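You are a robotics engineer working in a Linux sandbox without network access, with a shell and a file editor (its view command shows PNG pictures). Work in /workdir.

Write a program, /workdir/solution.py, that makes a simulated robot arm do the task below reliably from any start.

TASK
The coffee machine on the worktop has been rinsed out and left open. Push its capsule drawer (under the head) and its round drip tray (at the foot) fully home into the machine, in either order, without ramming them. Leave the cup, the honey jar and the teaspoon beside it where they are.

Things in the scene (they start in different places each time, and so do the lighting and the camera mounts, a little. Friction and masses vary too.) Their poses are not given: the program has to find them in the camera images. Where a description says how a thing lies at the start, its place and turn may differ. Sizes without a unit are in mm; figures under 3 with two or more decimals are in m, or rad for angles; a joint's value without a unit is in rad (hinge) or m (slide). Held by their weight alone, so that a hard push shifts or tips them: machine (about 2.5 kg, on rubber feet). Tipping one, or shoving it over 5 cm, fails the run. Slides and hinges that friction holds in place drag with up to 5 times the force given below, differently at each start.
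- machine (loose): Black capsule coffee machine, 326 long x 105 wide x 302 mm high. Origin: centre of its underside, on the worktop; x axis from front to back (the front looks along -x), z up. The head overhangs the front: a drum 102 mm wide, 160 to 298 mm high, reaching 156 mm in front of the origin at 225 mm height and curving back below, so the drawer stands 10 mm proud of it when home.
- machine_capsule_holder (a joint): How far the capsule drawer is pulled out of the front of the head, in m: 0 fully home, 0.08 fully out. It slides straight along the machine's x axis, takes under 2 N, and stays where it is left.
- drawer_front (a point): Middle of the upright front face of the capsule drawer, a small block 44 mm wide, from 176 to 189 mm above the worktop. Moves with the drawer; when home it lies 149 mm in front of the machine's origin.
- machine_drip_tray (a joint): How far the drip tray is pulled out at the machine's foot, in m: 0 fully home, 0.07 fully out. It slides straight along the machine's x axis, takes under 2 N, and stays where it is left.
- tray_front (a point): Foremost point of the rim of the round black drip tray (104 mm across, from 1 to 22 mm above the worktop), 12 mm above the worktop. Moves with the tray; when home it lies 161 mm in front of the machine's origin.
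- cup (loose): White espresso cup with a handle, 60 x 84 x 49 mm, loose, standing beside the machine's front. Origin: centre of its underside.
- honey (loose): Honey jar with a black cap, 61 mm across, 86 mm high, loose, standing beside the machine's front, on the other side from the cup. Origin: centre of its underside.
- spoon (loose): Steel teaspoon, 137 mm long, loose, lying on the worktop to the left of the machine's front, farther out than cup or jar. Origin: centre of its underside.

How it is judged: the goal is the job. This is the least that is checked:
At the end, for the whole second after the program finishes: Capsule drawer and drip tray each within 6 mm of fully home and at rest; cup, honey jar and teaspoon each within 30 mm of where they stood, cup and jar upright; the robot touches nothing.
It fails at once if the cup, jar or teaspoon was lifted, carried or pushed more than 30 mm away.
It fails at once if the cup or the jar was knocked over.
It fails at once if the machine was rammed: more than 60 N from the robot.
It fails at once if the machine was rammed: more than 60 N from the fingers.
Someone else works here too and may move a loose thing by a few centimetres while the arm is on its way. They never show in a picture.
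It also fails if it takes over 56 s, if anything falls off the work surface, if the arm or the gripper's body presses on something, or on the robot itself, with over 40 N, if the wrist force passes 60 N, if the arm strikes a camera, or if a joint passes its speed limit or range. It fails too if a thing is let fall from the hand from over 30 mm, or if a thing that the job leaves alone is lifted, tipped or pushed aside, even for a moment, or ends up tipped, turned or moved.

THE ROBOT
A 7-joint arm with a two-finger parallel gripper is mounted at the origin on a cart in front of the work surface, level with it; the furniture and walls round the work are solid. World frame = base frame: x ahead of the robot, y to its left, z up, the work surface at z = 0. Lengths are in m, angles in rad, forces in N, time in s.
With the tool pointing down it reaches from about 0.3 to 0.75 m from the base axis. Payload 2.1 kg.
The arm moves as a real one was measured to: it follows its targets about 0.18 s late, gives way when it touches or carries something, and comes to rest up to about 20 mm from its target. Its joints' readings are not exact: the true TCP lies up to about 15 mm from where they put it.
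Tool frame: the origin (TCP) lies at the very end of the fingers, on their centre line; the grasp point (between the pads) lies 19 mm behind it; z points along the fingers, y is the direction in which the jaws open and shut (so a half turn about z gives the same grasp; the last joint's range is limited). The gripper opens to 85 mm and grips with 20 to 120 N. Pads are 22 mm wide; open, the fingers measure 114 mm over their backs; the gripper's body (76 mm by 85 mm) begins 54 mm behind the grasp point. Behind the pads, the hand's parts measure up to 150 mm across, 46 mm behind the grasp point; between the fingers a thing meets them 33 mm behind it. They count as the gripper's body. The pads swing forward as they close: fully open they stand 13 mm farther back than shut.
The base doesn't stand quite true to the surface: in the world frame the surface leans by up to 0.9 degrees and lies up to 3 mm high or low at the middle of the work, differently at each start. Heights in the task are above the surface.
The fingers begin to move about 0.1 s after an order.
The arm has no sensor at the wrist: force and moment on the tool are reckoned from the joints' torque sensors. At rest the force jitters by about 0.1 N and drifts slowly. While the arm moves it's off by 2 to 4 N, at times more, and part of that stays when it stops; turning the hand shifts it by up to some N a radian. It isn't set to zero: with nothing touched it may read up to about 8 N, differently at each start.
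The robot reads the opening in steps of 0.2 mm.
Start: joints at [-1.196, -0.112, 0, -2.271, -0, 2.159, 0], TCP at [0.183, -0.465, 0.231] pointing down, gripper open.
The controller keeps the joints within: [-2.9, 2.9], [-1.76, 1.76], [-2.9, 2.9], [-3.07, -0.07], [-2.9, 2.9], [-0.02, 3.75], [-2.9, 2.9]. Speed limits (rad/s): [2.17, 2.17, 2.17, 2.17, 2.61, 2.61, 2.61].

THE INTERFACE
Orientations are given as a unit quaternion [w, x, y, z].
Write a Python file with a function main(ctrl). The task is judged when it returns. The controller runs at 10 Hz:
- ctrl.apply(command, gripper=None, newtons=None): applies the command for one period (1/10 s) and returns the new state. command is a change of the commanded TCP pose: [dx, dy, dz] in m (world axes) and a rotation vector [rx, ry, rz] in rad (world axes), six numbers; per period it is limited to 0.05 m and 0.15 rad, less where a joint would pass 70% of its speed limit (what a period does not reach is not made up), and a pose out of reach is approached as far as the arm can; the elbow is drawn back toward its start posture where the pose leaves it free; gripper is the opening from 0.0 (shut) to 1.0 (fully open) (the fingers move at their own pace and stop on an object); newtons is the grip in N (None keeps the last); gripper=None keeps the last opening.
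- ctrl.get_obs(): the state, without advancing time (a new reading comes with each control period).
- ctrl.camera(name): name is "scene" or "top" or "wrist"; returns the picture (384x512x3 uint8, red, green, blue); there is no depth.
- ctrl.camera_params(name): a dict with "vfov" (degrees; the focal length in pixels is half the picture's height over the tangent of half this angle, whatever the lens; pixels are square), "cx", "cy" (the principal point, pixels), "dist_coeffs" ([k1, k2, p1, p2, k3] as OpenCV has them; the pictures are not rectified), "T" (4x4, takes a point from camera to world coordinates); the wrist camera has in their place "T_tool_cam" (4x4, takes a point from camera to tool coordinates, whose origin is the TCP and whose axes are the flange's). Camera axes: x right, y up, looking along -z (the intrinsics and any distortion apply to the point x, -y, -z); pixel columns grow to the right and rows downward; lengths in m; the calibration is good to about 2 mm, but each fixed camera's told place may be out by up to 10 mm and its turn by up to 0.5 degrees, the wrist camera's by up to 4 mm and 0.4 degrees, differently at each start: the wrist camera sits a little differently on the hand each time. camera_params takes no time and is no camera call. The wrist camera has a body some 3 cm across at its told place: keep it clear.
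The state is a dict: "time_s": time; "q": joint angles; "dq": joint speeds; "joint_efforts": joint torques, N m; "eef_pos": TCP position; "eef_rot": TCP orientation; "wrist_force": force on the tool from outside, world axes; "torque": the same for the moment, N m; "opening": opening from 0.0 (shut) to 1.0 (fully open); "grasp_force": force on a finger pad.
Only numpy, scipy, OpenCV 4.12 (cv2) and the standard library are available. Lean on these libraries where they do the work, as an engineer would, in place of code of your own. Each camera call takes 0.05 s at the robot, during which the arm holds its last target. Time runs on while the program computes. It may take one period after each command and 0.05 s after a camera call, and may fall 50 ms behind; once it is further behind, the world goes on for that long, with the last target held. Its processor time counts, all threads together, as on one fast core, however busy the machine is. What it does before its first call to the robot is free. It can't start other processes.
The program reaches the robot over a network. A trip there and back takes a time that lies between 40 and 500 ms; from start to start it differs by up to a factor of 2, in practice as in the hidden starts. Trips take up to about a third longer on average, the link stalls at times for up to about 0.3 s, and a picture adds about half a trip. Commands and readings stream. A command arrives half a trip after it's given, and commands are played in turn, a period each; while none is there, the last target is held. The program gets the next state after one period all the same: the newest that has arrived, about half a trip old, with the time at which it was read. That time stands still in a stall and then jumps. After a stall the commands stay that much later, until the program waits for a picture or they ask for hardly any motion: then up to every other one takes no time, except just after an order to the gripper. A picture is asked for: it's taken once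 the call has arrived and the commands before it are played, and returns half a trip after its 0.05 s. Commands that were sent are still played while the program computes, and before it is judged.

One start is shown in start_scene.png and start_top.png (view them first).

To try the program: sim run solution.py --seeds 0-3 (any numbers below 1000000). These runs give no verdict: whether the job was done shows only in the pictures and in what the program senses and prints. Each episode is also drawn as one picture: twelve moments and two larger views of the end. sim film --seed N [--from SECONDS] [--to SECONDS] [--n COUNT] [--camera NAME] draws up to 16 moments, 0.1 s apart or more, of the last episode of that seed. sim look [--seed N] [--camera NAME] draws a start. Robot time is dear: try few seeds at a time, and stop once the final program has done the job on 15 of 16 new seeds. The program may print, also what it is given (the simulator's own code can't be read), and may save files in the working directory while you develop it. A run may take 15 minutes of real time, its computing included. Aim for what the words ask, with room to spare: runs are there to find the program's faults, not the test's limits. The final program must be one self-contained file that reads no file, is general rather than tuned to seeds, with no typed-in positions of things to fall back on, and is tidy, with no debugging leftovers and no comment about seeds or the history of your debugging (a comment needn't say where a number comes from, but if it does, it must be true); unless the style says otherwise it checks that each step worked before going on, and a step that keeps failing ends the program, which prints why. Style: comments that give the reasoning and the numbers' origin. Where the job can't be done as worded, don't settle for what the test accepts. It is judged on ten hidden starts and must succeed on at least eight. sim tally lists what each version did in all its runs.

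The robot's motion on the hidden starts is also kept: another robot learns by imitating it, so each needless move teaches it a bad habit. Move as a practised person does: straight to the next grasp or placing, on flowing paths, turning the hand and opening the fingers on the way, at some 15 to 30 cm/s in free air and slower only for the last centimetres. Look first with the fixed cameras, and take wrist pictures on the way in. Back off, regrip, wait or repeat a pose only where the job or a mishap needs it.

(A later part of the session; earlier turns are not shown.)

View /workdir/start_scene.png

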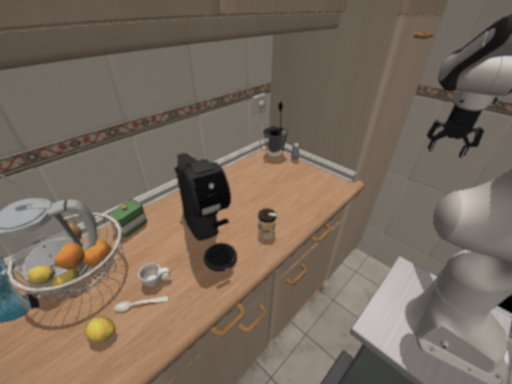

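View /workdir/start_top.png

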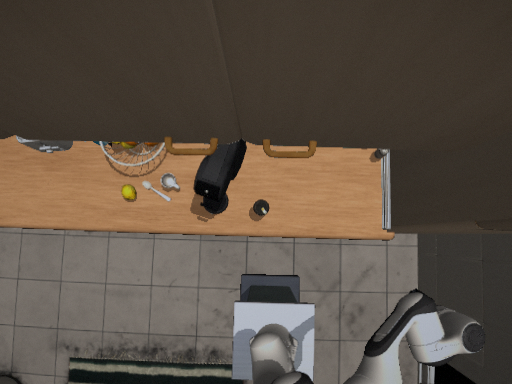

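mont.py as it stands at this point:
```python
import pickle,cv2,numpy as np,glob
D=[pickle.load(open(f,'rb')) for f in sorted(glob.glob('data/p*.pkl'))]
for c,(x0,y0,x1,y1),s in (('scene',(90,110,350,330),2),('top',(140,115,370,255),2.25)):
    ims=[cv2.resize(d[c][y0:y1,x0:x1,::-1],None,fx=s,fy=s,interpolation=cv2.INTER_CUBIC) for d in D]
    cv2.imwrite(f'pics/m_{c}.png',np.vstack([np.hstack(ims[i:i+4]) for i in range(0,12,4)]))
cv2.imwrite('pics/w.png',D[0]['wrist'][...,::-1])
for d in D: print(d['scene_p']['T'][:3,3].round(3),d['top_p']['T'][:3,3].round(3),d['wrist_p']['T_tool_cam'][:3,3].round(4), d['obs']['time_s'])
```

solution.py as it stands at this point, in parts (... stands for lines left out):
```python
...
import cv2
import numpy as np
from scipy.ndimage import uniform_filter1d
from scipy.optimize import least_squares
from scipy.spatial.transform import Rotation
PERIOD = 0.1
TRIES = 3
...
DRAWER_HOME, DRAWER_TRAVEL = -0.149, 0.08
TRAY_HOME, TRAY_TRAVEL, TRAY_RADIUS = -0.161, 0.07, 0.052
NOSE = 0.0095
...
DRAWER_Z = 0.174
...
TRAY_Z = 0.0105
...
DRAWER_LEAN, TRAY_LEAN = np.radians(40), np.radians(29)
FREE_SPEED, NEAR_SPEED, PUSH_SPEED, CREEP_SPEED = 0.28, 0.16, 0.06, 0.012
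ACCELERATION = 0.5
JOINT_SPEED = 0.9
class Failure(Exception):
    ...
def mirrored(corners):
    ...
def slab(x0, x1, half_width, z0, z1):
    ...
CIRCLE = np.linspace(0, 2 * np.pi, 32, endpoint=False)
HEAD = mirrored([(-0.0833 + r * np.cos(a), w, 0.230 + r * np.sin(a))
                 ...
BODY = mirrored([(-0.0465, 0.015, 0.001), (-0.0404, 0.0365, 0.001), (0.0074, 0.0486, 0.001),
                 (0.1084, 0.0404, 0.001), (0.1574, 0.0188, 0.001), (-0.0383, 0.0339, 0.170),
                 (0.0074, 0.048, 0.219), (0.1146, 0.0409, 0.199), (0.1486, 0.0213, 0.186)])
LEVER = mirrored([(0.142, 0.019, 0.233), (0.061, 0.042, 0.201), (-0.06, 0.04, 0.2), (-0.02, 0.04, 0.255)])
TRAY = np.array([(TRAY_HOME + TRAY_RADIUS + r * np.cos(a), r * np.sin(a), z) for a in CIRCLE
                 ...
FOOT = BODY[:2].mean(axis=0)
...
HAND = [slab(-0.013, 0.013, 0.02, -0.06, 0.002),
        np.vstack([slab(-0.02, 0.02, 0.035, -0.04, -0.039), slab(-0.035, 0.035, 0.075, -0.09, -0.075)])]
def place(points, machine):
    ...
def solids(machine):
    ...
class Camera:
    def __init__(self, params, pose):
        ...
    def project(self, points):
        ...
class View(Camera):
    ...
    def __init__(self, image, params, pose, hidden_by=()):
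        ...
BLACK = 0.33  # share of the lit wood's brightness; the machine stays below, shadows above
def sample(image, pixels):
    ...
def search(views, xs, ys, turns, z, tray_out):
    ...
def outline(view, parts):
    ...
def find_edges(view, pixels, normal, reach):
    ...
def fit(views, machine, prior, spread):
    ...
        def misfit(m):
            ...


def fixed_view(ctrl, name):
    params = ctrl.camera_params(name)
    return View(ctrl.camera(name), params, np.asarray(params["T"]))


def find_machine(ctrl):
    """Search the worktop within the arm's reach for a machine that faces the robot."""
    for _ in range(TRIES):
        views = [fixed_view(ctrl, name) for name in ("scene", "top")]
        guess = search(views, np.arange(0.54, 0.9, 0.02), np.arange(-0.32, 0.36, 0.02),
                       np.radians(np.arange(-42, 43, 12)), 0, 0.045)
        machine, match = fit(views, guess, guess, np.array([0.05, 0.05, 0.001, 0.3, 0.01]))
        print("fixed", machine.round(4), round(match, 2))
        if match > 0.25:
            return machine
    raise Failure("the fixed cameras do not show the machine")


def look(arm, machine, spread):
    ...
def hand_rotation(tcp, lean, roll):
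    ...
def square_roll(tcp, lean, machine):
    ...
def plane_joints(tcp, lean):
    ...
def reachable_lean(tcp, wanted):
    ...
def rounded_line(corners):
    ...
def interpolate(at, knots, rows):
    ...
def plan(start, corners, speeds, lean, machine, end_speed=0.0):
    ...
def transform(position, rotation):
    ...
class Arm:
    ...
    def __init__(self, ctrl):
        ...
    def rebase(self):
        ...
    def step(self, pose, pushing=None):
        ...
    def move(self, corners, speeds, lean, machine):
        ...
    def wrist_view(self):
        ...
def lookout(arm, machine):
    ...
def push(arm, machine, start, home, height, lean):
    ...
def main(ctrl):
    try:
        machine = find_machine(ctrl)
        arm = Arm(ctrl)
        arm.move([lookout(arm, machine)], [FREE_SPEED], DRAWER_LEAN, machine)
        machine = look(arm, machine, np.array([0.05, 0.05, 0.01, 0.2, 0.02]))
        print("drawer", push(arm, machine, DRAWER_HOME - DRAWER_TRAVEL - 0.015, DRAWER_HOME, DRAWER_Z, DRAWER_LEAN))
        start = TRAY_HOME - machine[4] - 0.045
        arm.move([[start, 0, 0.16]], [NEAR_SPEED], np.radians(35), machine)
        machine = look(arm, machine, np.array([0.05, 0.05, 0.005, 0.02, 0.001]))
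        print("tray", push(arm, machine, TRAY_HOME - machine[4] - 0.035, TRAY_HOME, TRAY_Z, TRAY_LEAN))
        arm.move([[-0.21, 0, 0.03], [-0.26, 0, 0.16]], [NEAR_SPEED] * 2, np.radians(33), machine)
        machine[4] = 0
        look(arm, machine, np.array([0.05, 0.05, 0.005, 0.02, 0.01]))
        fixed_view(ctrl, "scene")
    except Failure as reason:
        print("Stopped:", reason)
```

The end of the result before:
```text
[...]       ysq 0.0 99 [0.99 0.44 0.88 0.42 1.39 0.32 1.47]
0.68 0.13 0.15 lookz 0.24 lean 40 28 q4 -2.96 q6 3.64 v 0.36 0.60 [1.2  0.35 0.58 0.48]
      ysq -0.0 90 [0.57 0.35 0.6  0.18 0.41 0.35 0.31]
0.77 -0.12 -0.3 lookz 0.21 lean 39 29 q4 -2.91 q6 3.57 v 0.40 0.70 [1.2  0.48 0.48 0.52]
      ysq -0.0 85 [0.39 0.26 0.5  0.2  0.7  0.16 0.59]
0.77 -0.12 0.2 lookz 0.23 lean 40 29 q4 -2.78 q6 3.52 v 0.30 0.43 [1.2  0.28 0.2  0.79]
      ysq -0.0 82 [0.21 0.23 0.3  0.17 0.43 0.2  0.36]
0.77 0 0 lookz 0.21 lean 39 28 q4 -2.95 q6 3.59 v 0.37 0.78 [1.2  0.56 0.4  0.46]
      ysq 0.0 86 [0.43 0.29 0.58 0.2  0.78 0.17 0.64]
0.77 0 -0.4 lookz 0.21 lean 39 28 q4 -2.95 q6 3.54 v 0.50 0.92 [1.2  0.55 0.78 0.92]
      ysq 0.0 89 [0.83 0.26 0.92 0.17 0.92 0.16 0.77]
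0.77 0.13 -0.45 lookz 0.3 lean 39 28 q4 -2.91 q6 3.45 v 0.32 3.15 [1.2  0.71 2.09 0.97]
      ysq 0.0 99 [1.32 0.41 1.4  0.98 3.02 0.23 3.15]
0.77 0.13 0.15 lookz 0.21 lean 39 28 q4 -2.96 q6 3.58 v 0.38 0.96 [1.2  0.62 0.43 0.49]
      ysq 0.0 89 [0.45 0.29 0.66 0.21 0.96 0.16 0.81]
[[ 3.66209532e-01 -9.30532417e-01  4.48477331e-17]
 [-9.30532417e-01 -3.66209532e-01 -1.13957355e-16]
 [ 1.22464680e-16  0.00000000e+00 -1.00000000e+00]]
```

```bash
cd /workdir; mkdir -p logs; cat > tail.py <<'E'


# ---- development logging (appended by mk.sh, not part of the solution)
import pickle as _pk
_main = main
class _Rec:
    def __init__(s, c): s.c = c; s.ev = []
    def get_obs(s): return s.c.get_obs()
    def camera_params(s, n): return s.c.camera_params(n)
    def camera(s, n):
        im = s.c.camera(n); s.ev.append(('cam', n, im, s.c.get_obs(), s.c.camera_params(n))); return im
    def apply(s, cmd, **k):
        o = s.c.apply(cmd, **k); s.ev.append(('cmd', np.array(cmd), o)); return o
_R = [None]
def _wrap(name):
    f = globals()[name]
    def g(*a, **k):
        _R[0].ev.append(('in', name, [x.copy() if isinstance(x, np.ndarray) else x for x in a if isinstance(x, (np.ndarray, float, int, list, str))]))
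        r = f(*a, **k); _R[0].ev.append(('out', name, r.copy() if isinstance(r, np.ndarray) else r)); return r
    globals()[name] = g
for _n in ('find_machine', 'look', 'push'): _wrap(_n)
def main(ctrl):
    r = _R[0] = _Rec(ctrl)
    try: _main(r)
    finally:
        tag = '%04d' % (abs(ctrl.camera_params('scene')['T'][:3].sum()) * 1e6 % 1e4)
        print('log', tag); _pk.dump(r.ev, open('/workdir/logs/%s.pkl' % tag, 'wb'))
E
cat > mk.sh <<'E'
cat solution.py tail.py > dev.py
sim run dev.py --seeds $1 > /tmp/out.txt; cat /tmp/out.txt
awk '/^seed [0-9]+:/{s=$2; sub(":","",s)} /^ +log /{system("mv logs/"$2".pkl logs/s"s".pkl")}' /tmp/out.txt
E
cat > show.py <<'E'
import pickle,sys,numpy as np
from solution import place
from scipy.spatial.transform import Rotation as R
np.set_printoptions(precision=1,suppress=True,linewidth=220,floatmode='fixed')
ev=pickle.load(open(f'logs/s{sys.argv[1]}.pkl','rb'));m=None;c=np.array([0.1826,-0.46415,0.2301]);t0=float(sys.argv[2]) if len(sys.argv)>2 else 0
for e in ev:
    if e[0]=='out':
        print(e[1],e[2] if not isinstance(e[2],np.ndarray) else e[2]*1e3)
        if isinstance(e[2],np.ndarray): m=e[2]
    if e[0]=='cam': print('cam',e[1],round(e[3]['time_s'],2))
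    if e[0]=='cmd':
        c=c+e[1][:3];o=e[2];Rm=R.from_euler('z',-m[3])
        if o['time_s']>t0: print('%5.2f'%o['time_s'],Rm.apply(c-m[:3])*1e3,Rm.apply(o['eef_pos']-m[:3])*1e3,'F',Rm.apply(o['wrist_force']),'q',' '.join('%.2f'%v for v in o['q']))
E
sh mk.sh 0; python3 show.py 0 3
```

```text
seed 0: ran (20.56 s, 0.17 s of it while the program computed)
  peaks (forces smoothed over 0.04 s; joint_speed as a share of its limit): {'wrist_N': 16.85, 'joint_speed': 0.66}
  printed:
    fixed [ 6.206e-01 -1.146e-01  3.000e-04 -2.413e-01  3.700e-02] 0.64
    wrist [ 0.6348 -0.1203  0.012  -0.2251  0.0368] 0.94
    drawer -0.005771463587252945
    wrist [ 0.6379 -0.1169  0.0109 -0.2258  0.0368] 0.93
    tray None
    wrist [ 6.516e-01 -1.181e-01  7.900e-03 -2.270e-01 -5.000e-04] 0.0
    wrist [ 0.6555 -0.1179  0.0052 -0.2222 -0.0007] 0.0
    wrist [ 0.6551 -0.118   0.0055 -0.2243 -0.0007] 0.0
    Stopped: the wrist camera does not show the machine
    log 8401
seed 0 drawn, picture: /workdir/pics/film_15_0.png
1 run
cam scene 0.14
cam top 0.33
find_machine [ 620.6 -114.6    0.3 -241.3   37.0]
cam wrist 3.07
look [ 634.8 -120.3   12.0 -225.1   36.8]
 3.23 [-288.7  -12.5  269.1] [-291.5  -19.6  263.3] F [-3.6 -1.3 -6.1] q -0.45 -1.02 0.25 -2.96 0.34 2.33 -0.23
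 3.33 [-285.9  -11.1  262.6] [-291.5  -19.5  263.3] F [-3.8 -1.5 -6.1] q -0.45 -1.02 0.25 -2.96 0.34 2.33 -0.23
 3.42 [-281.3   -8.7  251.7] [-291.5  -18.7  263.1] F [-4.9 -2.1 -6.4] q -0.45 -1.02 0.26 -2.96 0.34 2.33 -0.21
 3.52 [-275.3   -5.8  237.7] [-291.6  -17.1  262.1] F [-5.5 -0.3 -5.1] q -0.45 -1.02 0.27 -2.96 0.35 2.33 -0.20
 3.62 [-269.3   -3.3  223.4] [-290.6  -15.0  258.7] F [-4.9 -2.5 -5.9] q -0.45 -1.01 0.28 -2.96 0.35 2.34 -0.20
 3.73 [-263.2   -1.0  209.2] [-286.4  -13.2  251.5] F [-5.3 -1.2 -5.6] q -0.45 -0.98 0.29 -2.96 0.36 2.37 -0.20
 3.83 [-256.7    1.3  196.2] [-280.4  -11.6  240.1] F [-5.0 -0.6 -5.1] q -0.45 -0.92 0.31 -2.96 0.37 2.41 -0.20
 3.92 [-249.7    2.9  188.7] [-273.7  -10.1  226.0] F [-6.5 -0.5 -5.0] q -0.45 -0.86 0.32 -2.96 0.38 2.47 -0.20
 4.03 [-244.4    3.8  185.1] [-266.8   -8.2  211.4] F [-4.3  0.4 -5.6] q -0.45 -0.79 0.34 -2.96 0.39 2.53 -0.20
 4.12 [-238.9    4.7  182.1] [-260.0   -6.4  198.4] F [-3.4 -2.0 -5.5] q -0.44 -0.73 0.35 -2.96 0.40 2.59 -0.20
 4.22 [-233.1    5.4  179.5] [-254.2   -4.8  188.8] F [-2.9 -0.9 -5.4] q -0.44 -0.68 0.35 -2.96 0.41 2.65 -0.20
 4.33 [-227.2    6.0  178.2] [-248.9   -3.6  183.1] F [-6.6 -1.0 -6.9] q -0.43 -0.64 0.36 -2.96 0.42 2.69 -0.20
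 4.42 [-221.3    6.3  177.9] [-243.2   -2.3  180.3] F [-4.5  0.0 -5.8] q -0.43 -0.61 0.36 -2.96 0.43 2.73 -0.20
 4.53 [-215.4    6.4  177.3] [-237.4   -1.0  179.1] F [-4.9 -1.6 -4.5] q -0.42 -0.59 0.36 -2.96 0.44 2.78 -0.20
 4.62 [-209.5    6.4  176.4] [-231.7    0.2  178.5] F [-5.6 -1.4 -5.8] q -0.41 -0.57 0.36 -2.96 0.45 2.82 -0.20
 4.72 [-203.6    6.2  175.7] [-225.9    1.3  178.2] F [-5.3 -0.6 -6.1] q -0.40 -0.55 0.36 -2.96 0.46 2.86 -0.20
 4.83 [-197.7    5.9  175.3] [-220.1    2.5  177.9] F [-4.5 -0.7 -6.4] q -0.39 -0.53 0.36 -2.96 0.47 2.90 -0.21
 4.92 [-191.8    5.3  174.8] [-214.4    3.4  177.4] F [-4.5  0.6 -7.0] q -0.38 -0.50 0.35 -2.96 0.49 2.95 -0.22
 5.03 [-185.9    4.7  174.3] [-208.9    3.7  176.9] F [-5.0 -0.9 -5.7] q -0.36 -0.48 0.34 -2.96 0.50 3.00 -0.24
 5.12 [-180.0    4.2  174.0] [-203.4    3.7  176.4] F [-4.4 -1.1 -6.8] q -0.33 -0.45 0.32 -2.96 0.52 3.05 -0.26
 5.22 [-174.1    3.7  173.8] [-198.1    3.4  176.1] F [-4.0 -0.5 -5.5] q -0.30 -0.42 0.29 -2.96 0.55 3.10 -0.28
 5.33 [-168.2    3.3  173.5] [-192.7    3.5  176.0] F [-6.8  0.2 -8.2] q -0.24 -0.39 0.24 -2.96 0.57 3.16 -0.31
 5.42 [-164.7    2.8  173.2] [-187.8    3.8  175.8] F [-6.2 -2.7 -5.9] q -0.16 -0.36 0.16 -2.96 0.59 3.22 -0.34
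 5.53 [-163.5    2.2  173.0] [-182.7    4.1  175.6] F [-5.6 -2.2 -5.2] q -0.06 -0.33 0.06 -2.96 0.60 3.29 -0.35
 5.62 [-162.3    1.7  172.9] [-178.3    4.3  174.8] F [-6.4 -0.6 -5.8] q 0.04 -0.31 -0.04 -2.96 0.60 3.34 -0.36
 5.72 [-161.1    1.4  173.1] [-175.6    4.5  173.1] F [-4.2 -0.9 -4.4] q 0.09 -0.29 -0.09 -2.95 0.60 3.36 -0.36
 5.83 [-159.9    0.7  173.4] [-173.7    4.3  172.1] F [-6.4  0.7 -5.5] q 0.11 -0.28 -0.11 -2.95 0.60 3.36 -0.36
 5.92 [-158.7   -0.1  173.8] [-172.0    4.1  172.2] F [-5.1  0.2 -6.0] q 0.11 -0.28 -0.12 -2.94 0.59 3.36 -0.36
 6.03 [-157.5   -0.5  174.0] [-170.8    4.0  172.2] F [-6.2  1.6 -6.1] q 0.12 -0.28 -0.12 -2.94 0.59 3.36 -0.36
 6.12 [-156.3   -0.9  174.1] [-169.9    3.8  172.2] F [-6.0  2.0 -7.4] q 0.12 -0.27 -0.13 -2.94 0.59 3.36 -0.36
 6.22 [-155.1   -1.4  174.4] [-169.0    3.7  172.3] F [-5.3  1.0 -7.2] q 0.12 -0.27 -0.13 -2.93 0.58 3.36 -0.36
 6.33 [-153.9   -2.0  174.7] [-168.0    3.6  172.3] F [-5.9  2.3 -6.7] q 0.12 -0.27 -0.13 -2.93 0.58 3.36 -0.36
 6.42 [-152.7   -2.5  174.9] [-167.0    3.2  172.2] F [-6.1  1.7 -6.3] q 0.12 -0.26 -0.13 -2.93 0.58 3.36 -0.36
 6.52 [-151.5   -2.8  175.1] [-165.9    2.6  172.2] F [-6.0  1.7 -6.3] q 0.12 -0.26 -0.14 -2.93 0.57 3.36 -0.36
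 6.62 [-150.3   -3.0  175.4] [-164.8    1.9  172.2] F [-6.7  1.8 -6.4] q 0.12 -0.26 -0.14 -2.92 0.57 3.36 -0.36
 6.72 [-149.1   -3.2  175.6] [-163.6    1.4  172.2] F [-5.8  2.9 -7.3] q 0.12 -0.26 -0.14 -2.92 0.56 3.36 -0.36
 6.83 [-147.9   -3.3  175.9] [-162.5    1.1  172.2] F [-6.9  2.2 -7.5] q 0.12 -0.25 -0.15 -2.92 0.56 3.36 -0.36
 6.92 [-146.7   -3.4  176.1] [-161.5    1.0  172.3] F [-6.9  2.7 -7.1] q 0.12 -0.25 -0.15 -2.91 0.55 3.36 -0.36
 7.03 [-145.5   -3.6  176.3] [-160.4    1.0  172.3] F [-6.6  0.9 -8.6] q 0.12 -0.25 -0.15 -2.91 0.55 3.36 -0.36
 7.12 [-144.3   -3.7  176.6] [-159.3    1.0  172.3] F [-7.2  1.9 -6.8] q 0.12 -0.24 -0.15 -2.91 0.54 3.36 -0.36
 7.22 [-143.1   -3.9  176.8] [-158.2    0.9  172.3] F [-6.0  2.1 -7.8] q 0.12 -0.24 -0.15 -2.91 0.54 3.36 -0.36
 7.33 [-141.9   -4.0  177.0] [-157.1    0.9  172.3] F [-5.5  0.5 -8.5] q 0.12 -0.24 -0.15 -2.90 0.54 3.36 -0.36
 7.42 [-140.7   -4.1  177.2] [-156.0    0.9  172.4] F [-5.7  0.3 -8.9] q 0.12 -0.23 -0.16 -2.90 0.53 3.36 -0.36
 7.53 [-139.5   -4.2  177.5] [-154.9    0.8  172.4] F [-4.6  1.2 -8.0] q 0.12 -0.23 -0.16 -2.90 0.52 3.36 -0.36
 7.62 [-138.3   -4.3  177.7] [-153.8    0.8  172.4] F [-4.9  2.0 -8.9] q 0.12 -0.23 -0.16 -2.89 0.52 3.36 -0.35
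 7.72 [-137.1   -4.4  177.9] [-153.0    0.8  172.3] F [-10.6   2.0  -5.5] q 0.11 -0.23 -0.16 -2.89 0.51 3.36 -0.35
 7.83 [-135.9   -4.5  178.1] [-152.9    0.8  172.3] F [-13.6   1.9  -3.5] q 0.11 -0.23 -0.16 -2.89 0.50 3.36 -0.34
 7.92 [-134.7   -4.6  178.4] [-152.7    0.8  172.3] F [-16.7   2.0  -1.3] q 0.11 -0.23 -0.16 -2.89 0.50 3.36 -0.34
push -0.005771463587252945
 8.03 [-136.8   -4.7  178.3] [-152.6    0.8  172.3] F [-16.1   1.6  -1.6] q 0.11 -0.23 -0.16 -2.89 0.49 3.36 -0.33
 8.12 [-139.5   -4.8  177.7] [-152.4    0.5  172.3] F [-16.3   2.4  -1.2] q 0.10 -0.23 -0.16 -2.89 0.48 3.36 -0.32
 8.22 [-146.9   -5.0  176.6] [-152.2    0.2  172.2] F [-16.5   2.3  -0.3] q 0.10 -0.23 -0.16 -2.89 0.47 3.35 -0.32
 8.32 [-160.0   -5.0  174.9] [-152.2    0.1  172.2] F [-16.8   1.7   0.8] q 0.10 -0.23 -0.15 -2.89 0.47 3.35 -0.32
 8.43 [-169.7   -5.0  173.5] [-152.5    0.1  172.1] F [-10.5   2.1  -2.4] q 0.08 -0.23 -0.14 -2.89 0.47 3.35 -0.31
 8.53 [-179.6   -5.0  172.2] [-153.6   -1.4  171.4] F [-3.4 -0.8 -6.8] q 0.06 -0.23 -0.12 -2.89 0.47 3.35 -0.31
 8.62 [-190.4   -4.6  170.9] [-157.9   -4.2  167.5] F [-3.2 -2.1 -7.3] q -0.01 -0.23 -0.06 -2.90 0.47 3.32 -0.31
 8.72 [-202.1   -3.5  170.5] [-166.4   -5.8  163.1] F [-2.9 -0.9 -6.7] q -0.12 -0.26 0.05 -2.90 0.47 3.24 -0.31
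 8.82 [-214.9   -2.3  170.5] [-175.8   -5.9  161.9] F [-3.5 -0.7 -7.4] q -0.22 -0.29 0.14 -2.90 0.47 3.15 -0.31
 8.93 [-225.7   -1.7  169.9] [-186.0   -4.0  162.8] F [-3.1 -1.0 -5.7] q -0.29 -0.34 0.20 -2.90 0.46 3.06 -0.29
 9.03 [-232.1   -1.7  168.9] [-197.6   -1.1  164.0] F [-4.3 -2.2 -6.9] q -0.33 -0.38 0.24 -2.90 0.44 2.97 -0.27
 9.12 [-234.3   -2.1  168.2] [-209.4    1.0  165.2] F [-4.2 -0.1 -5.0] q -0.36 -0.43 0.27 -2.90 0.42 2.88 -0.24
 9.22 [-234.3   -2.1  168.2] [-219.2    1.8  166.1] F [-5.6 -1.4 -4.5] q -0.38 -0.46 0.28 -2.91 0.41 2.83 -0.23
 9.32 [-234.3   -2.1  168.2] [-224.9    1.6  166.4] F [-4.3  0.1 -4.8] q -0.38 -0.48 0.29 -2.91 0.40 2.80 -0.22
 9.43 [-234.3   -2.1  168.2] [-228.2    0.8  166.0] F [-5.2 -1.6 -6.2] q -0.38 -0.49 0.29 -2.92 0.40 2.79 -0.22
cam wrist 9.67
look [ 637.9 -116.9   10.9 -225.8   36.8]
 9.82 [-236.7   -6.3  166.9] [-232.0   -4.1  165.7] F [-4.0 -2.2 -5.6] q -0.39 -0.49 0.29 -2.92 0.40 2.79 -0.22
 9.93 [-237.1   -6.1  160.0] [-232.0   -4.1  165.6] F [-3.7 -2.3 -4.6] q -0.39 -0.49 0.29 -2.92 0.40 2.79 -0.22
10.03 [-237.9   -5.7  148.4] [-233.0   -4.7  164.4] F [-5.7 -1.3 -6.6] q -0.40 -0.49 0.31 -2.92 0.38 2.79 -0.21
10.12 [-238.9   -5.1  133.3] [-234.4   -4.3  162.6] F [-3.1  1.3 -4.3] q -0.41 -0.49 0.32 -2.92 0.38 2.79 -0.20
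10.22 [-239.9   -4.7  118.0] [-236.9   -4.6  158.4] F [-3.8 -1.8 -5.0] q -0.41 -0.49 0.33 -2.94 0.38 2.80 -0.19
10.32 [-240.9   -4.2  102.6] [-239.2   -6.2  150.3] F [-4.7 -1.6 -3.8] q -0.41 -0.47 0.33 -2.95 0.38 2.84 -0.19
10.43 [-242.0   -3.1   87.1] [-242.2   -7.2  136.0] F [-4.5 -0.5 -4.6] q -0.41 -0.43 0.34 -2.96 0.38 2.89 -0.19
10.53 [-243.0   -1.8   71.7] [-244.1   -6.9  120.9] F [-5.8 -2.3 -5.0] q -0.41 -0.38 0.35 -2.97 0.38 2.94 -0.19
10.62 [-244.0   -0.8   56.2] [-244.9   -6.0  105.4] F [-4.5 -1.3 -4.2] q -0.41 -0.31 0.36 -2.97 0.38 3.00 -0.19
10.72 [-245.0   -0.1   40.8] [-245.4   -5.2   89.7] F [-4.9 -0.7 -4.3] q -0.41 -0.25 0.37 -2.97 0.38 3.06 -0.19
10.82 [-244.7    0.6   28.6] [-245.9   -4.8   74.3] F [-4.9 -1.5 -4.1] q -0.43 -0.18 0.38 -2.97 0.38 3.13 -0.19
10.93 [-241.7    1.3   21.2] [-246.5   -4.1   59.1] F [-5.6 -1.6 -6.5] q -0.45 -0.11 0.41 -2.97 0.38 3.20 -0.19
11.03 [-237.5    1.8   16.9] [-246.4   -3.7   45.3] F [-4.7 -1.9 -5.3] q -0.45 -0.03 0.42 -2.97 0.38 3.29 -0.19
11.12 [-232.4    2.2   14.6] [-245.0   -3.2   34.0] F [-4.9 -1.3 -5.6] q -0.45 0.04 0.42 -2.97 0.37 3.38 -0.19
11.22 [-226.7    2.5   13.5] [-242.2   -2.1   26.0] F [-4.7 -1.3 -5.8] q -0.46 0.10 0.42 -2.97 0.35 3.47 -0.18
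11.32 [-221.0    2.5   12.7] [-239.9   -1.5   20.2] F [-5.3 -2.0 -7.3] q -0.46 0.16 0.42 -2.97 0.34 3.55 -0.17
11.43 [-215.2    2.6   12.0] [-238.5   -1.0   15.7] F [-4.4 -1.3 -6.9] q -0.47 0.20 0.42 -2.97 0.33 3.60 -0.17
11.53 [-209.5    2.7   11.9] [-234.8    0.5   13.3] F [-5.4 -0.2 -5.6] q -0.47 0.22 0.42 -2.96 0.33 3.62 -0.17
11.62 [-203.7    2.4   12.1] [-228.8    1.6   13.0] F [-5.7 -0.8 -5.9] q -0.47 0.23 0.41 -2.94 0.33 3.62 -0.17
11.72 [-197.9    1.9   11.8] [-222.0    1.8   13.8] F [-3.6 -0.6 -6.3] q -0.47 0.24 0.41 -2.93 0.33 3.62 -0.17
11.82 [-192.2    1.7   10.9] [-215.6    1.3   14.6] F [-4.1 -0.4 -6.5] q -0.47 0.25 0.41 -2.91 0.33 3.62 -0.17
11.93 [-186.5    1.8   10.0] [-209.8    0.4   14.9] F [-4.0 -0.0 -5.7] q -0.46 0.25 0.40 -2.90 0.33 3.62 -0.17
12.03 [-183.0    2.0    9.6] [-204.6   -0.1   14.6] F [-7.8 -2.1 -3.7] q -0.46 0.26 0.39 -2.88 0.33 3.62 -0.17
12.12 [-181.8    2.1    9.5] [-200.7   -0.0   14.7] F [-7.3 -0.8 -2.4] q -0.45 0.27 0.38 -2.87 0.33 3.62 -0.17
12.22 [-180.6    1.9    9.2] [-197.2   -0.0   14.7] F [-8.2 -0.2 -2.4] q -0.44 0.28 0.37 -2.87 0.33 3.62 -0.17
12.32 [-179.4    1.6    8.8] [-194.3   -0.1   14.7] F [-9.2  0.6 -1.8] q -0.43 0.28 0.36 -2.86 0.32 3.62 -0.17
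12.43 [-178.2    1.8    8.0] [-192.2   -0.2   14.7] F [-8.1 -0.7 -2.7] q -0.42 0.28 0.35 -2.85 0.32 3.62 -0.17
12.53 [-177.0    2.1    7.5] [-190.5   -0.3   14.7] F [-7.1 -0.1 -2.0] q -0.41 0.28 0.33 -2.85 0.31 3.62 -0.17
12.62 [-175.8    2.1    7.2] [-189.0   -0.3   14.6] F [-7.9  0.1 -2.1] q -0.40 0.29 0.32 -2.85 0.31 3.62 -0.17
12.72 [-174.6    2.0    6.9] [-187.4   -0.4   14.6] F [-7.8  0.2 -1.3] q -0.39 0.29 0.31 -2.84 0.30 3.62 -0.17
12.82 [-173.4    1.9    6.3] [-185.8   -0.4   14.6] F [-6.6  0.3 -1.1] q -0.37 0.29 0.30 -2.84 0.30 3.62 -0.17
12.93 [-172.2    2.1    5.7] [-184.2   -0.4   14.6] F [-7.2 -1.1 -1.0] q -0.36 0.29 0.29 -2.84 0.29 3.62 -0.17
13.03 [-171.0    2.3    5.1] [-183.0   -0.5   14.3] F [-7.4 -1.2 -1.6] q -0.35 0.29 0.28 -2.83 0.29 3.62 -0.16
13.12 [-169.8    2.3    4.9] [-181.8   -0.6   13.9] F [-7.7 -0.5 -0.5] q -0.34 0.30 0.26 -2.83 0.28 3.62 -0.16
13.22 [-168.6    2.3    4.7] [-180.2   -0.5   13.8] F [-7.6 -1.4 -0.7] q -0.33 0.30 0.25 -2.83 0.27 3.62 -0.15
13.32 [-167.4    2.3    4.3] [-178.7   -0.5   13.8] F [-9.3 -2.3 -0.5] q -0.32 0.30 0.24 -2.82 0.27 3.62 -0.15
13.43 [-166.2    2.4    3.7] [-177.1   -0.4   13.9] F [-9.9 -0.2 -0.5] q -0.31 0.30 0.23 -2.82 0.26 3.62 -0.14
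13.53 [-165.0    2.5    3.2] [-175.7   -0.4   14.0] F [-9.6  0.2  0.3] q -0.30 0.30 0.22 -2.82 0.25 3.62 -0.13
13.62 [-163.8    2.5    2.8] [-174.3   -0.4   14.0] F [-7.4 -1.8 -0.8] q -0.30 0.31 0.21 -2.81 0.25 3.62 -0.13
13.72 [-162.6    2.5    2.5] [-172.9   -0.4   13.9] F [-7.2 -0.9 -1.1] q -0.29 0.31 0.20 -2.81 0.24 3.62 -0.12
13.82 [-161.4    2.6    2.1] [-171.6   -0.4   13.6] F [-7.6 -0.5 -0.7] q -0.28 0.31 0.19 -2.81 0.24 3.62 -0.11
13.93 [-160.2    2.7    1.7] [-170.3   -0.3   13.3] F [-8.8 -0.7  0.2] q -0.27 0.31 0.18 -2.80 0.23 3.62 -0.11
14.03 [-159.0    2.7    1.4] [-169.0   -0.3   13.1] F [-8.6  0.1 -0.5] q -0.26 0.32 0.17 -2.80 0.22 3.62 -0.10
14.12 [-157.8    2.7    1.1] [-167.8   -0.3   12.8] F [-8.6  0.1 -0.2] q -0.25 0.32 0.16 -2.80 0.22 3.62 -0.10
14.22 [-156.6    2.7    0.9] [-166.5   -0.3   12.5] F [-9.1 -0.2  0.4] q -0.25 0.32 0.15 -2.79 0.21 3.62 -0.09
14.32 [-155.4    2.8    0.7] [-165.2   -0.3   12.3] F [-8.4 -0.9 -0.4] q -0.24 0.32 0.14 -2.79 0.21 3.62 -0.09
14.43 [-154.2    2.8    0.4] [-165.1   -0.3   11.9] F [-9.3 -1.6  0.3] q -0.23 0.32 0.13 -2.79 0.20 3.62 -0.08
14.53 [-153.0    2.9    0.4] [-165.1   -0.2   11.5] F [-10.4  -1.6   1.9] q -0.22 0.33 0.12 -2.79 0.20 3.62 -0.08
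14.62 [-151.8    2.9    0.4] [-165.1   -0.2   11.4] F [-10.9  -2.0   1.7] q -0.22 0.33 0.12 -2.79 0.19 3.62 -0.07
14.72 [-150.6    2.9    0.3] [-165.1   -0.2   11.2] F [-11.7  -1.4   2.0] q -0.21 0.33 0.11 -2.79 0.19 3.62 -0.07
14.82 [-149.4    2.9    0.2] [-165.1   -0.2   10.9] F [-12.0  -1.3   2.6] q -0.21 0.33 0.10 -2.79 0.18 3.62 -0.06
14.93 [-148.2    2.9    0.2] [-165.1   -0.2   10.5] F [-12.1  -1.5   2.6] q -0.20 0.33 0.10 -2.79 0.18 3.62 -0.06
15.03 [-147.0    2.9    0.3] [-165.1   -0.1   10.2] F [-13.3  -1.1   3.3] q -0.20 0.33 0.09 -2.79 0.18 3.61 -0.05
15.12 [-145.8    3.0    0.4] [-165.1   -0.1    9.9] F [-14.7  -1.4   4.2] q -0.19 0.33 0.08 -2.79 0.17 3.61 -0.05
15.22 [-144.6    3.0    0.5] [-165.1   -0.1    9.5] F [-14.8  -1.9   4.7] q -0.19 0.33 0.08 -2.78 0.17 3.61 -0.05
15.32 [-143.4    3.0    0.6] [-165.2   -0.1    9.1] F [-14.8  -1.7   4.2] q -0.18 0.33 0.07 -2.78 0.17 3.60 -0.04
15.43 [-142.2    3.0    0.8] [-165.2   -0.1    8.7] F [-15.0  -1.9   3.7] q -0.18 0.33 0.07 -2.78 0.16 3.60 -0.04
15.53 [-141.0    3.0    1.1] [-165.2   -0.1    8.2] F [-16.1  -2.4   3.1] q -0.17 0.33 0.06 -2.78 0.16 3.60 -0.04
15.62 [-139.8    3.0    1.4] [-164.6   -0.1    7.9] F [-13.5  -1.2   2.2] q -0.17 0.33 0.06 -2.78 0.16 3.59 -0.03
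15.72 [-138.6    3.0    1.7] [-163.0   -0.0    8.2] F [-12.9   0.1   2.5] q -0.17 0.33 0.05 -2.77 0.15 3.59 -0.03
push None
15.82 [-140.8    3.0    2.2] [-161.0    0.0    9.0] F [-15.7  -1.1   2.5] q -0.16 0.33 0.05 -2.77 0.15 3.59 -0.03
15.93 [-141.6    3.0    3.9] [-159.0    0.2    9.9] F [-15.4   0.9   2.5] q -0.16 0.33 0.05 -2.77 0.15 3.59 -0.03
16.02 [-146.9    2.9    6.8] [-158.1    0.3   10.4] F [-15.2  -0.1   5.0] q -0.16 0.33 0.04 -2.76 0.14 3.59 -0.02
16.12 [-158.7    2.9   11.2] [-158.0    0.3   10.4] F [-15.5   0.2   2.2] q -0.16 0.33 0.04 -2.76 0.14 3.59 -0.02
16.22 [-172.5    2.8   16.2] [-158.1    0.3   10.5] F [-14.2  -0.0   2.7] q -0.16 0.33 0.04 -2.77 0.13 3.59 -0.02
16.32 [-186.4    2.7   22.1] [-158.5    0.3   11.8] F [-9.0 -1.1  0.3] q -0.16 0.33 0.04 -2.77 0.13 3.60 -0.01
16.40 [-197.1    2.7   30.4] [-160.7    0.3   11.5] F [-4.0 -1.5 -6.9] q -0.16 0.33 0.04 -2.78 0.13 3.61 -0.01
16.52 [-202.5    2.7   37.8] [-171.0   -0.4    9.3] F [-3.0 -1.8 -7.3] q -0.15 0.32 0.04 -2.80 0.12 3.62 -0.01
16.62 [-205.3    2.8   44.7] [-181.3   -0.6   11.9] F [-5.7 -0.9 -7.6] q -0.15 0.29 0.04 -2.83 0.12 3.62 -0.00
16.73 [-208.4    3.0   52.3] [-189.5   -0.4   18.2] F [-4.1 -1.0 -7.4] q -0.15 0.26 0.04 -2.86 0.12 3.61 -0.00
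16.82 [-213.4    3.0   60.2] [-196.0    0.5   24.5] F [-3.6 -0.4 -6.4] q -0.14 0.21 0.03 -2.88 0.13 3.56 -0.00
16.93 [-219.3    2.6   69.3] [-199.4    0.2   32.5] F [-3.4 -1.4 -7.6] q -0.12 0.15 0.02 -2.88 0.16 3.47 -0.02
17.02 [-224.8    2.6   80.1] [-201.8   -2.5   42.3] F [-4.5 -0.5 -4.4] q -0.09 0.10 0.02 -2.88 0.28 3.40 -0.09
17.12 [-230.4    3.5   92.1] [-204.7   -0.2   50.5] F [-4.9 -2.1 -5.5] q -0.12 0.05 0.08 -2.88 0.40 3.35 -0.18
17.23 [-236.9    3.5  105.1] [-206.7    5.7   56.2] F [-4.0 -1.6 -5.8] q -0.21 0.02 0.19 -2.88 0.44 3.32 -0.21
17.32 [-244.1    1.3  118.5] [-209.5    7.7   60.9] F [-4.0 -1.4 -7.0] q -0.34 -0.01 0.33 -2.88 0.48 3.27 -0.23
17.43 [-250.6   -0.9  131.9] [-212.9    7.1   67.9] F [-4.6 -1.3 -6.3] q -0.44 -0.05 0.43 -2.88 0.50 3.21 -0.25
17.52 [-255.3   -1.0  142.1] [-216.6    6.3   78.9] F [-5.0 -0.4 -7.2] q -0.48 -0.12 0.46 -2.89 0.50 3.13 -0.25
17.62 [-258.6   -0.0  148.1] [-221.7    5.6   92.8] F [-4.9 -1.0 -6.9] q -0.49 -0.19 0.47 -2.89 0.50 3.05 -0.25
17.73 [-260.8   -0.1  149.5] [-227.7    5.0  107.2] F [-4.8  0.1 -6.5] q -0.49 -0.27 0.47 -2.91 0.50 2.97 -0.25
17.82 [-260.8   -0.1  149.5] [-233.3    3.6  119.5] F [-5.1 -0.1 -4.7] q -0.49 -0.34 0.47 -2.92 0.51 2.92 -0.25
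17.93 [-260.8   -0.1  149.5] [-238.0    1.5  127.5] F [-3.8 -1.2 -4.5] q -0.49 -0.39 0.47 -2.93 0.51 2.89 -0.25
18.02 [-260.8   -0.1  149.5] [-241.3   -0.5  130.8] F [-2.8 -0.5 -4.5] q -0.49 -0.42 0.47 -2.94 0.51 2.87 -0.25
cam wrist 18.23
18.33 [-260.8   -0.1  149.5] [-244.5   -2.2  129.8] F [-3.9 -1.7 -6.3] q -0.49 -0.42 0.47 -2.95 0.51 2.87 -0.25
18.43 [-260.8   -0.1  149.5] [-244.5   -2.2  129.8] F [-4.1 -1.8 -5.8] q -0.49 -0.42 0.47 -2.95 0.51 2.87 -0.25
18.53 [-260.8   -0.1  149.5] [-244.5   -2.2  129.8] F [-3.9 -1.6 -5.6] q -0.49 -0.42 0.47 -2.95 0.51 2.87 -0.25
cam wrist 18.73
18.82 [-260.8   -0.1  149.5] [-244.5   -2.2  129.8] F [-4.1 -1.7 -5.9] q -0.49 -0.42 0.47 -2.95 0.51 2.87 -0.25
18.93 [-260.8   -0.1  149.5] [-244.5   -2.2  129.8] F [-4.1 -1.7 -5.8] q -0.49 -0.42 0.47 -2.95 0.51 2.87 -0.25
19.02 [-260.8   -0.1  149.5] [-244.5   -2.2  129.8] F [-3.9 -1.7 -6.0] q -0.49 -0.42 0.47 -2.95 0.51 2.87 -0.25
cam wrist 19.22
```

View /workdir/pics/film_15_0.png

```bash
cd /workdir; cat > pics.py <<'E'
import pickle,sys,numpy as np,cv2
rows=[]
for s in sys.argv[1:]:
    ev=pickle.load(open(f'logs/s{s}.pkl','rb'));c=[e for e in ev if e[0]=='cam'][2:]
    ims=[(255*(e[2][...,::-1]/255)**.6).astype(np.uint8) for e in c]
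    ims=[i if e[1]=='wrist' else cv2.resize(i[110:302,140:396],None,fx=2,fy=2) for i,e in zip(ims,c)]
    ims=(ims+[ims[0]*0]*4)[:4];cv2.putText(ims[0],s,(5,25),0,1,(0,0,255),2);rows.append(np.hstack(ims))
cv2.imwrite('pics/w.png',np.vstack(rows))
E
python3 pics.py 0
```

View /workdir/pics/w.png

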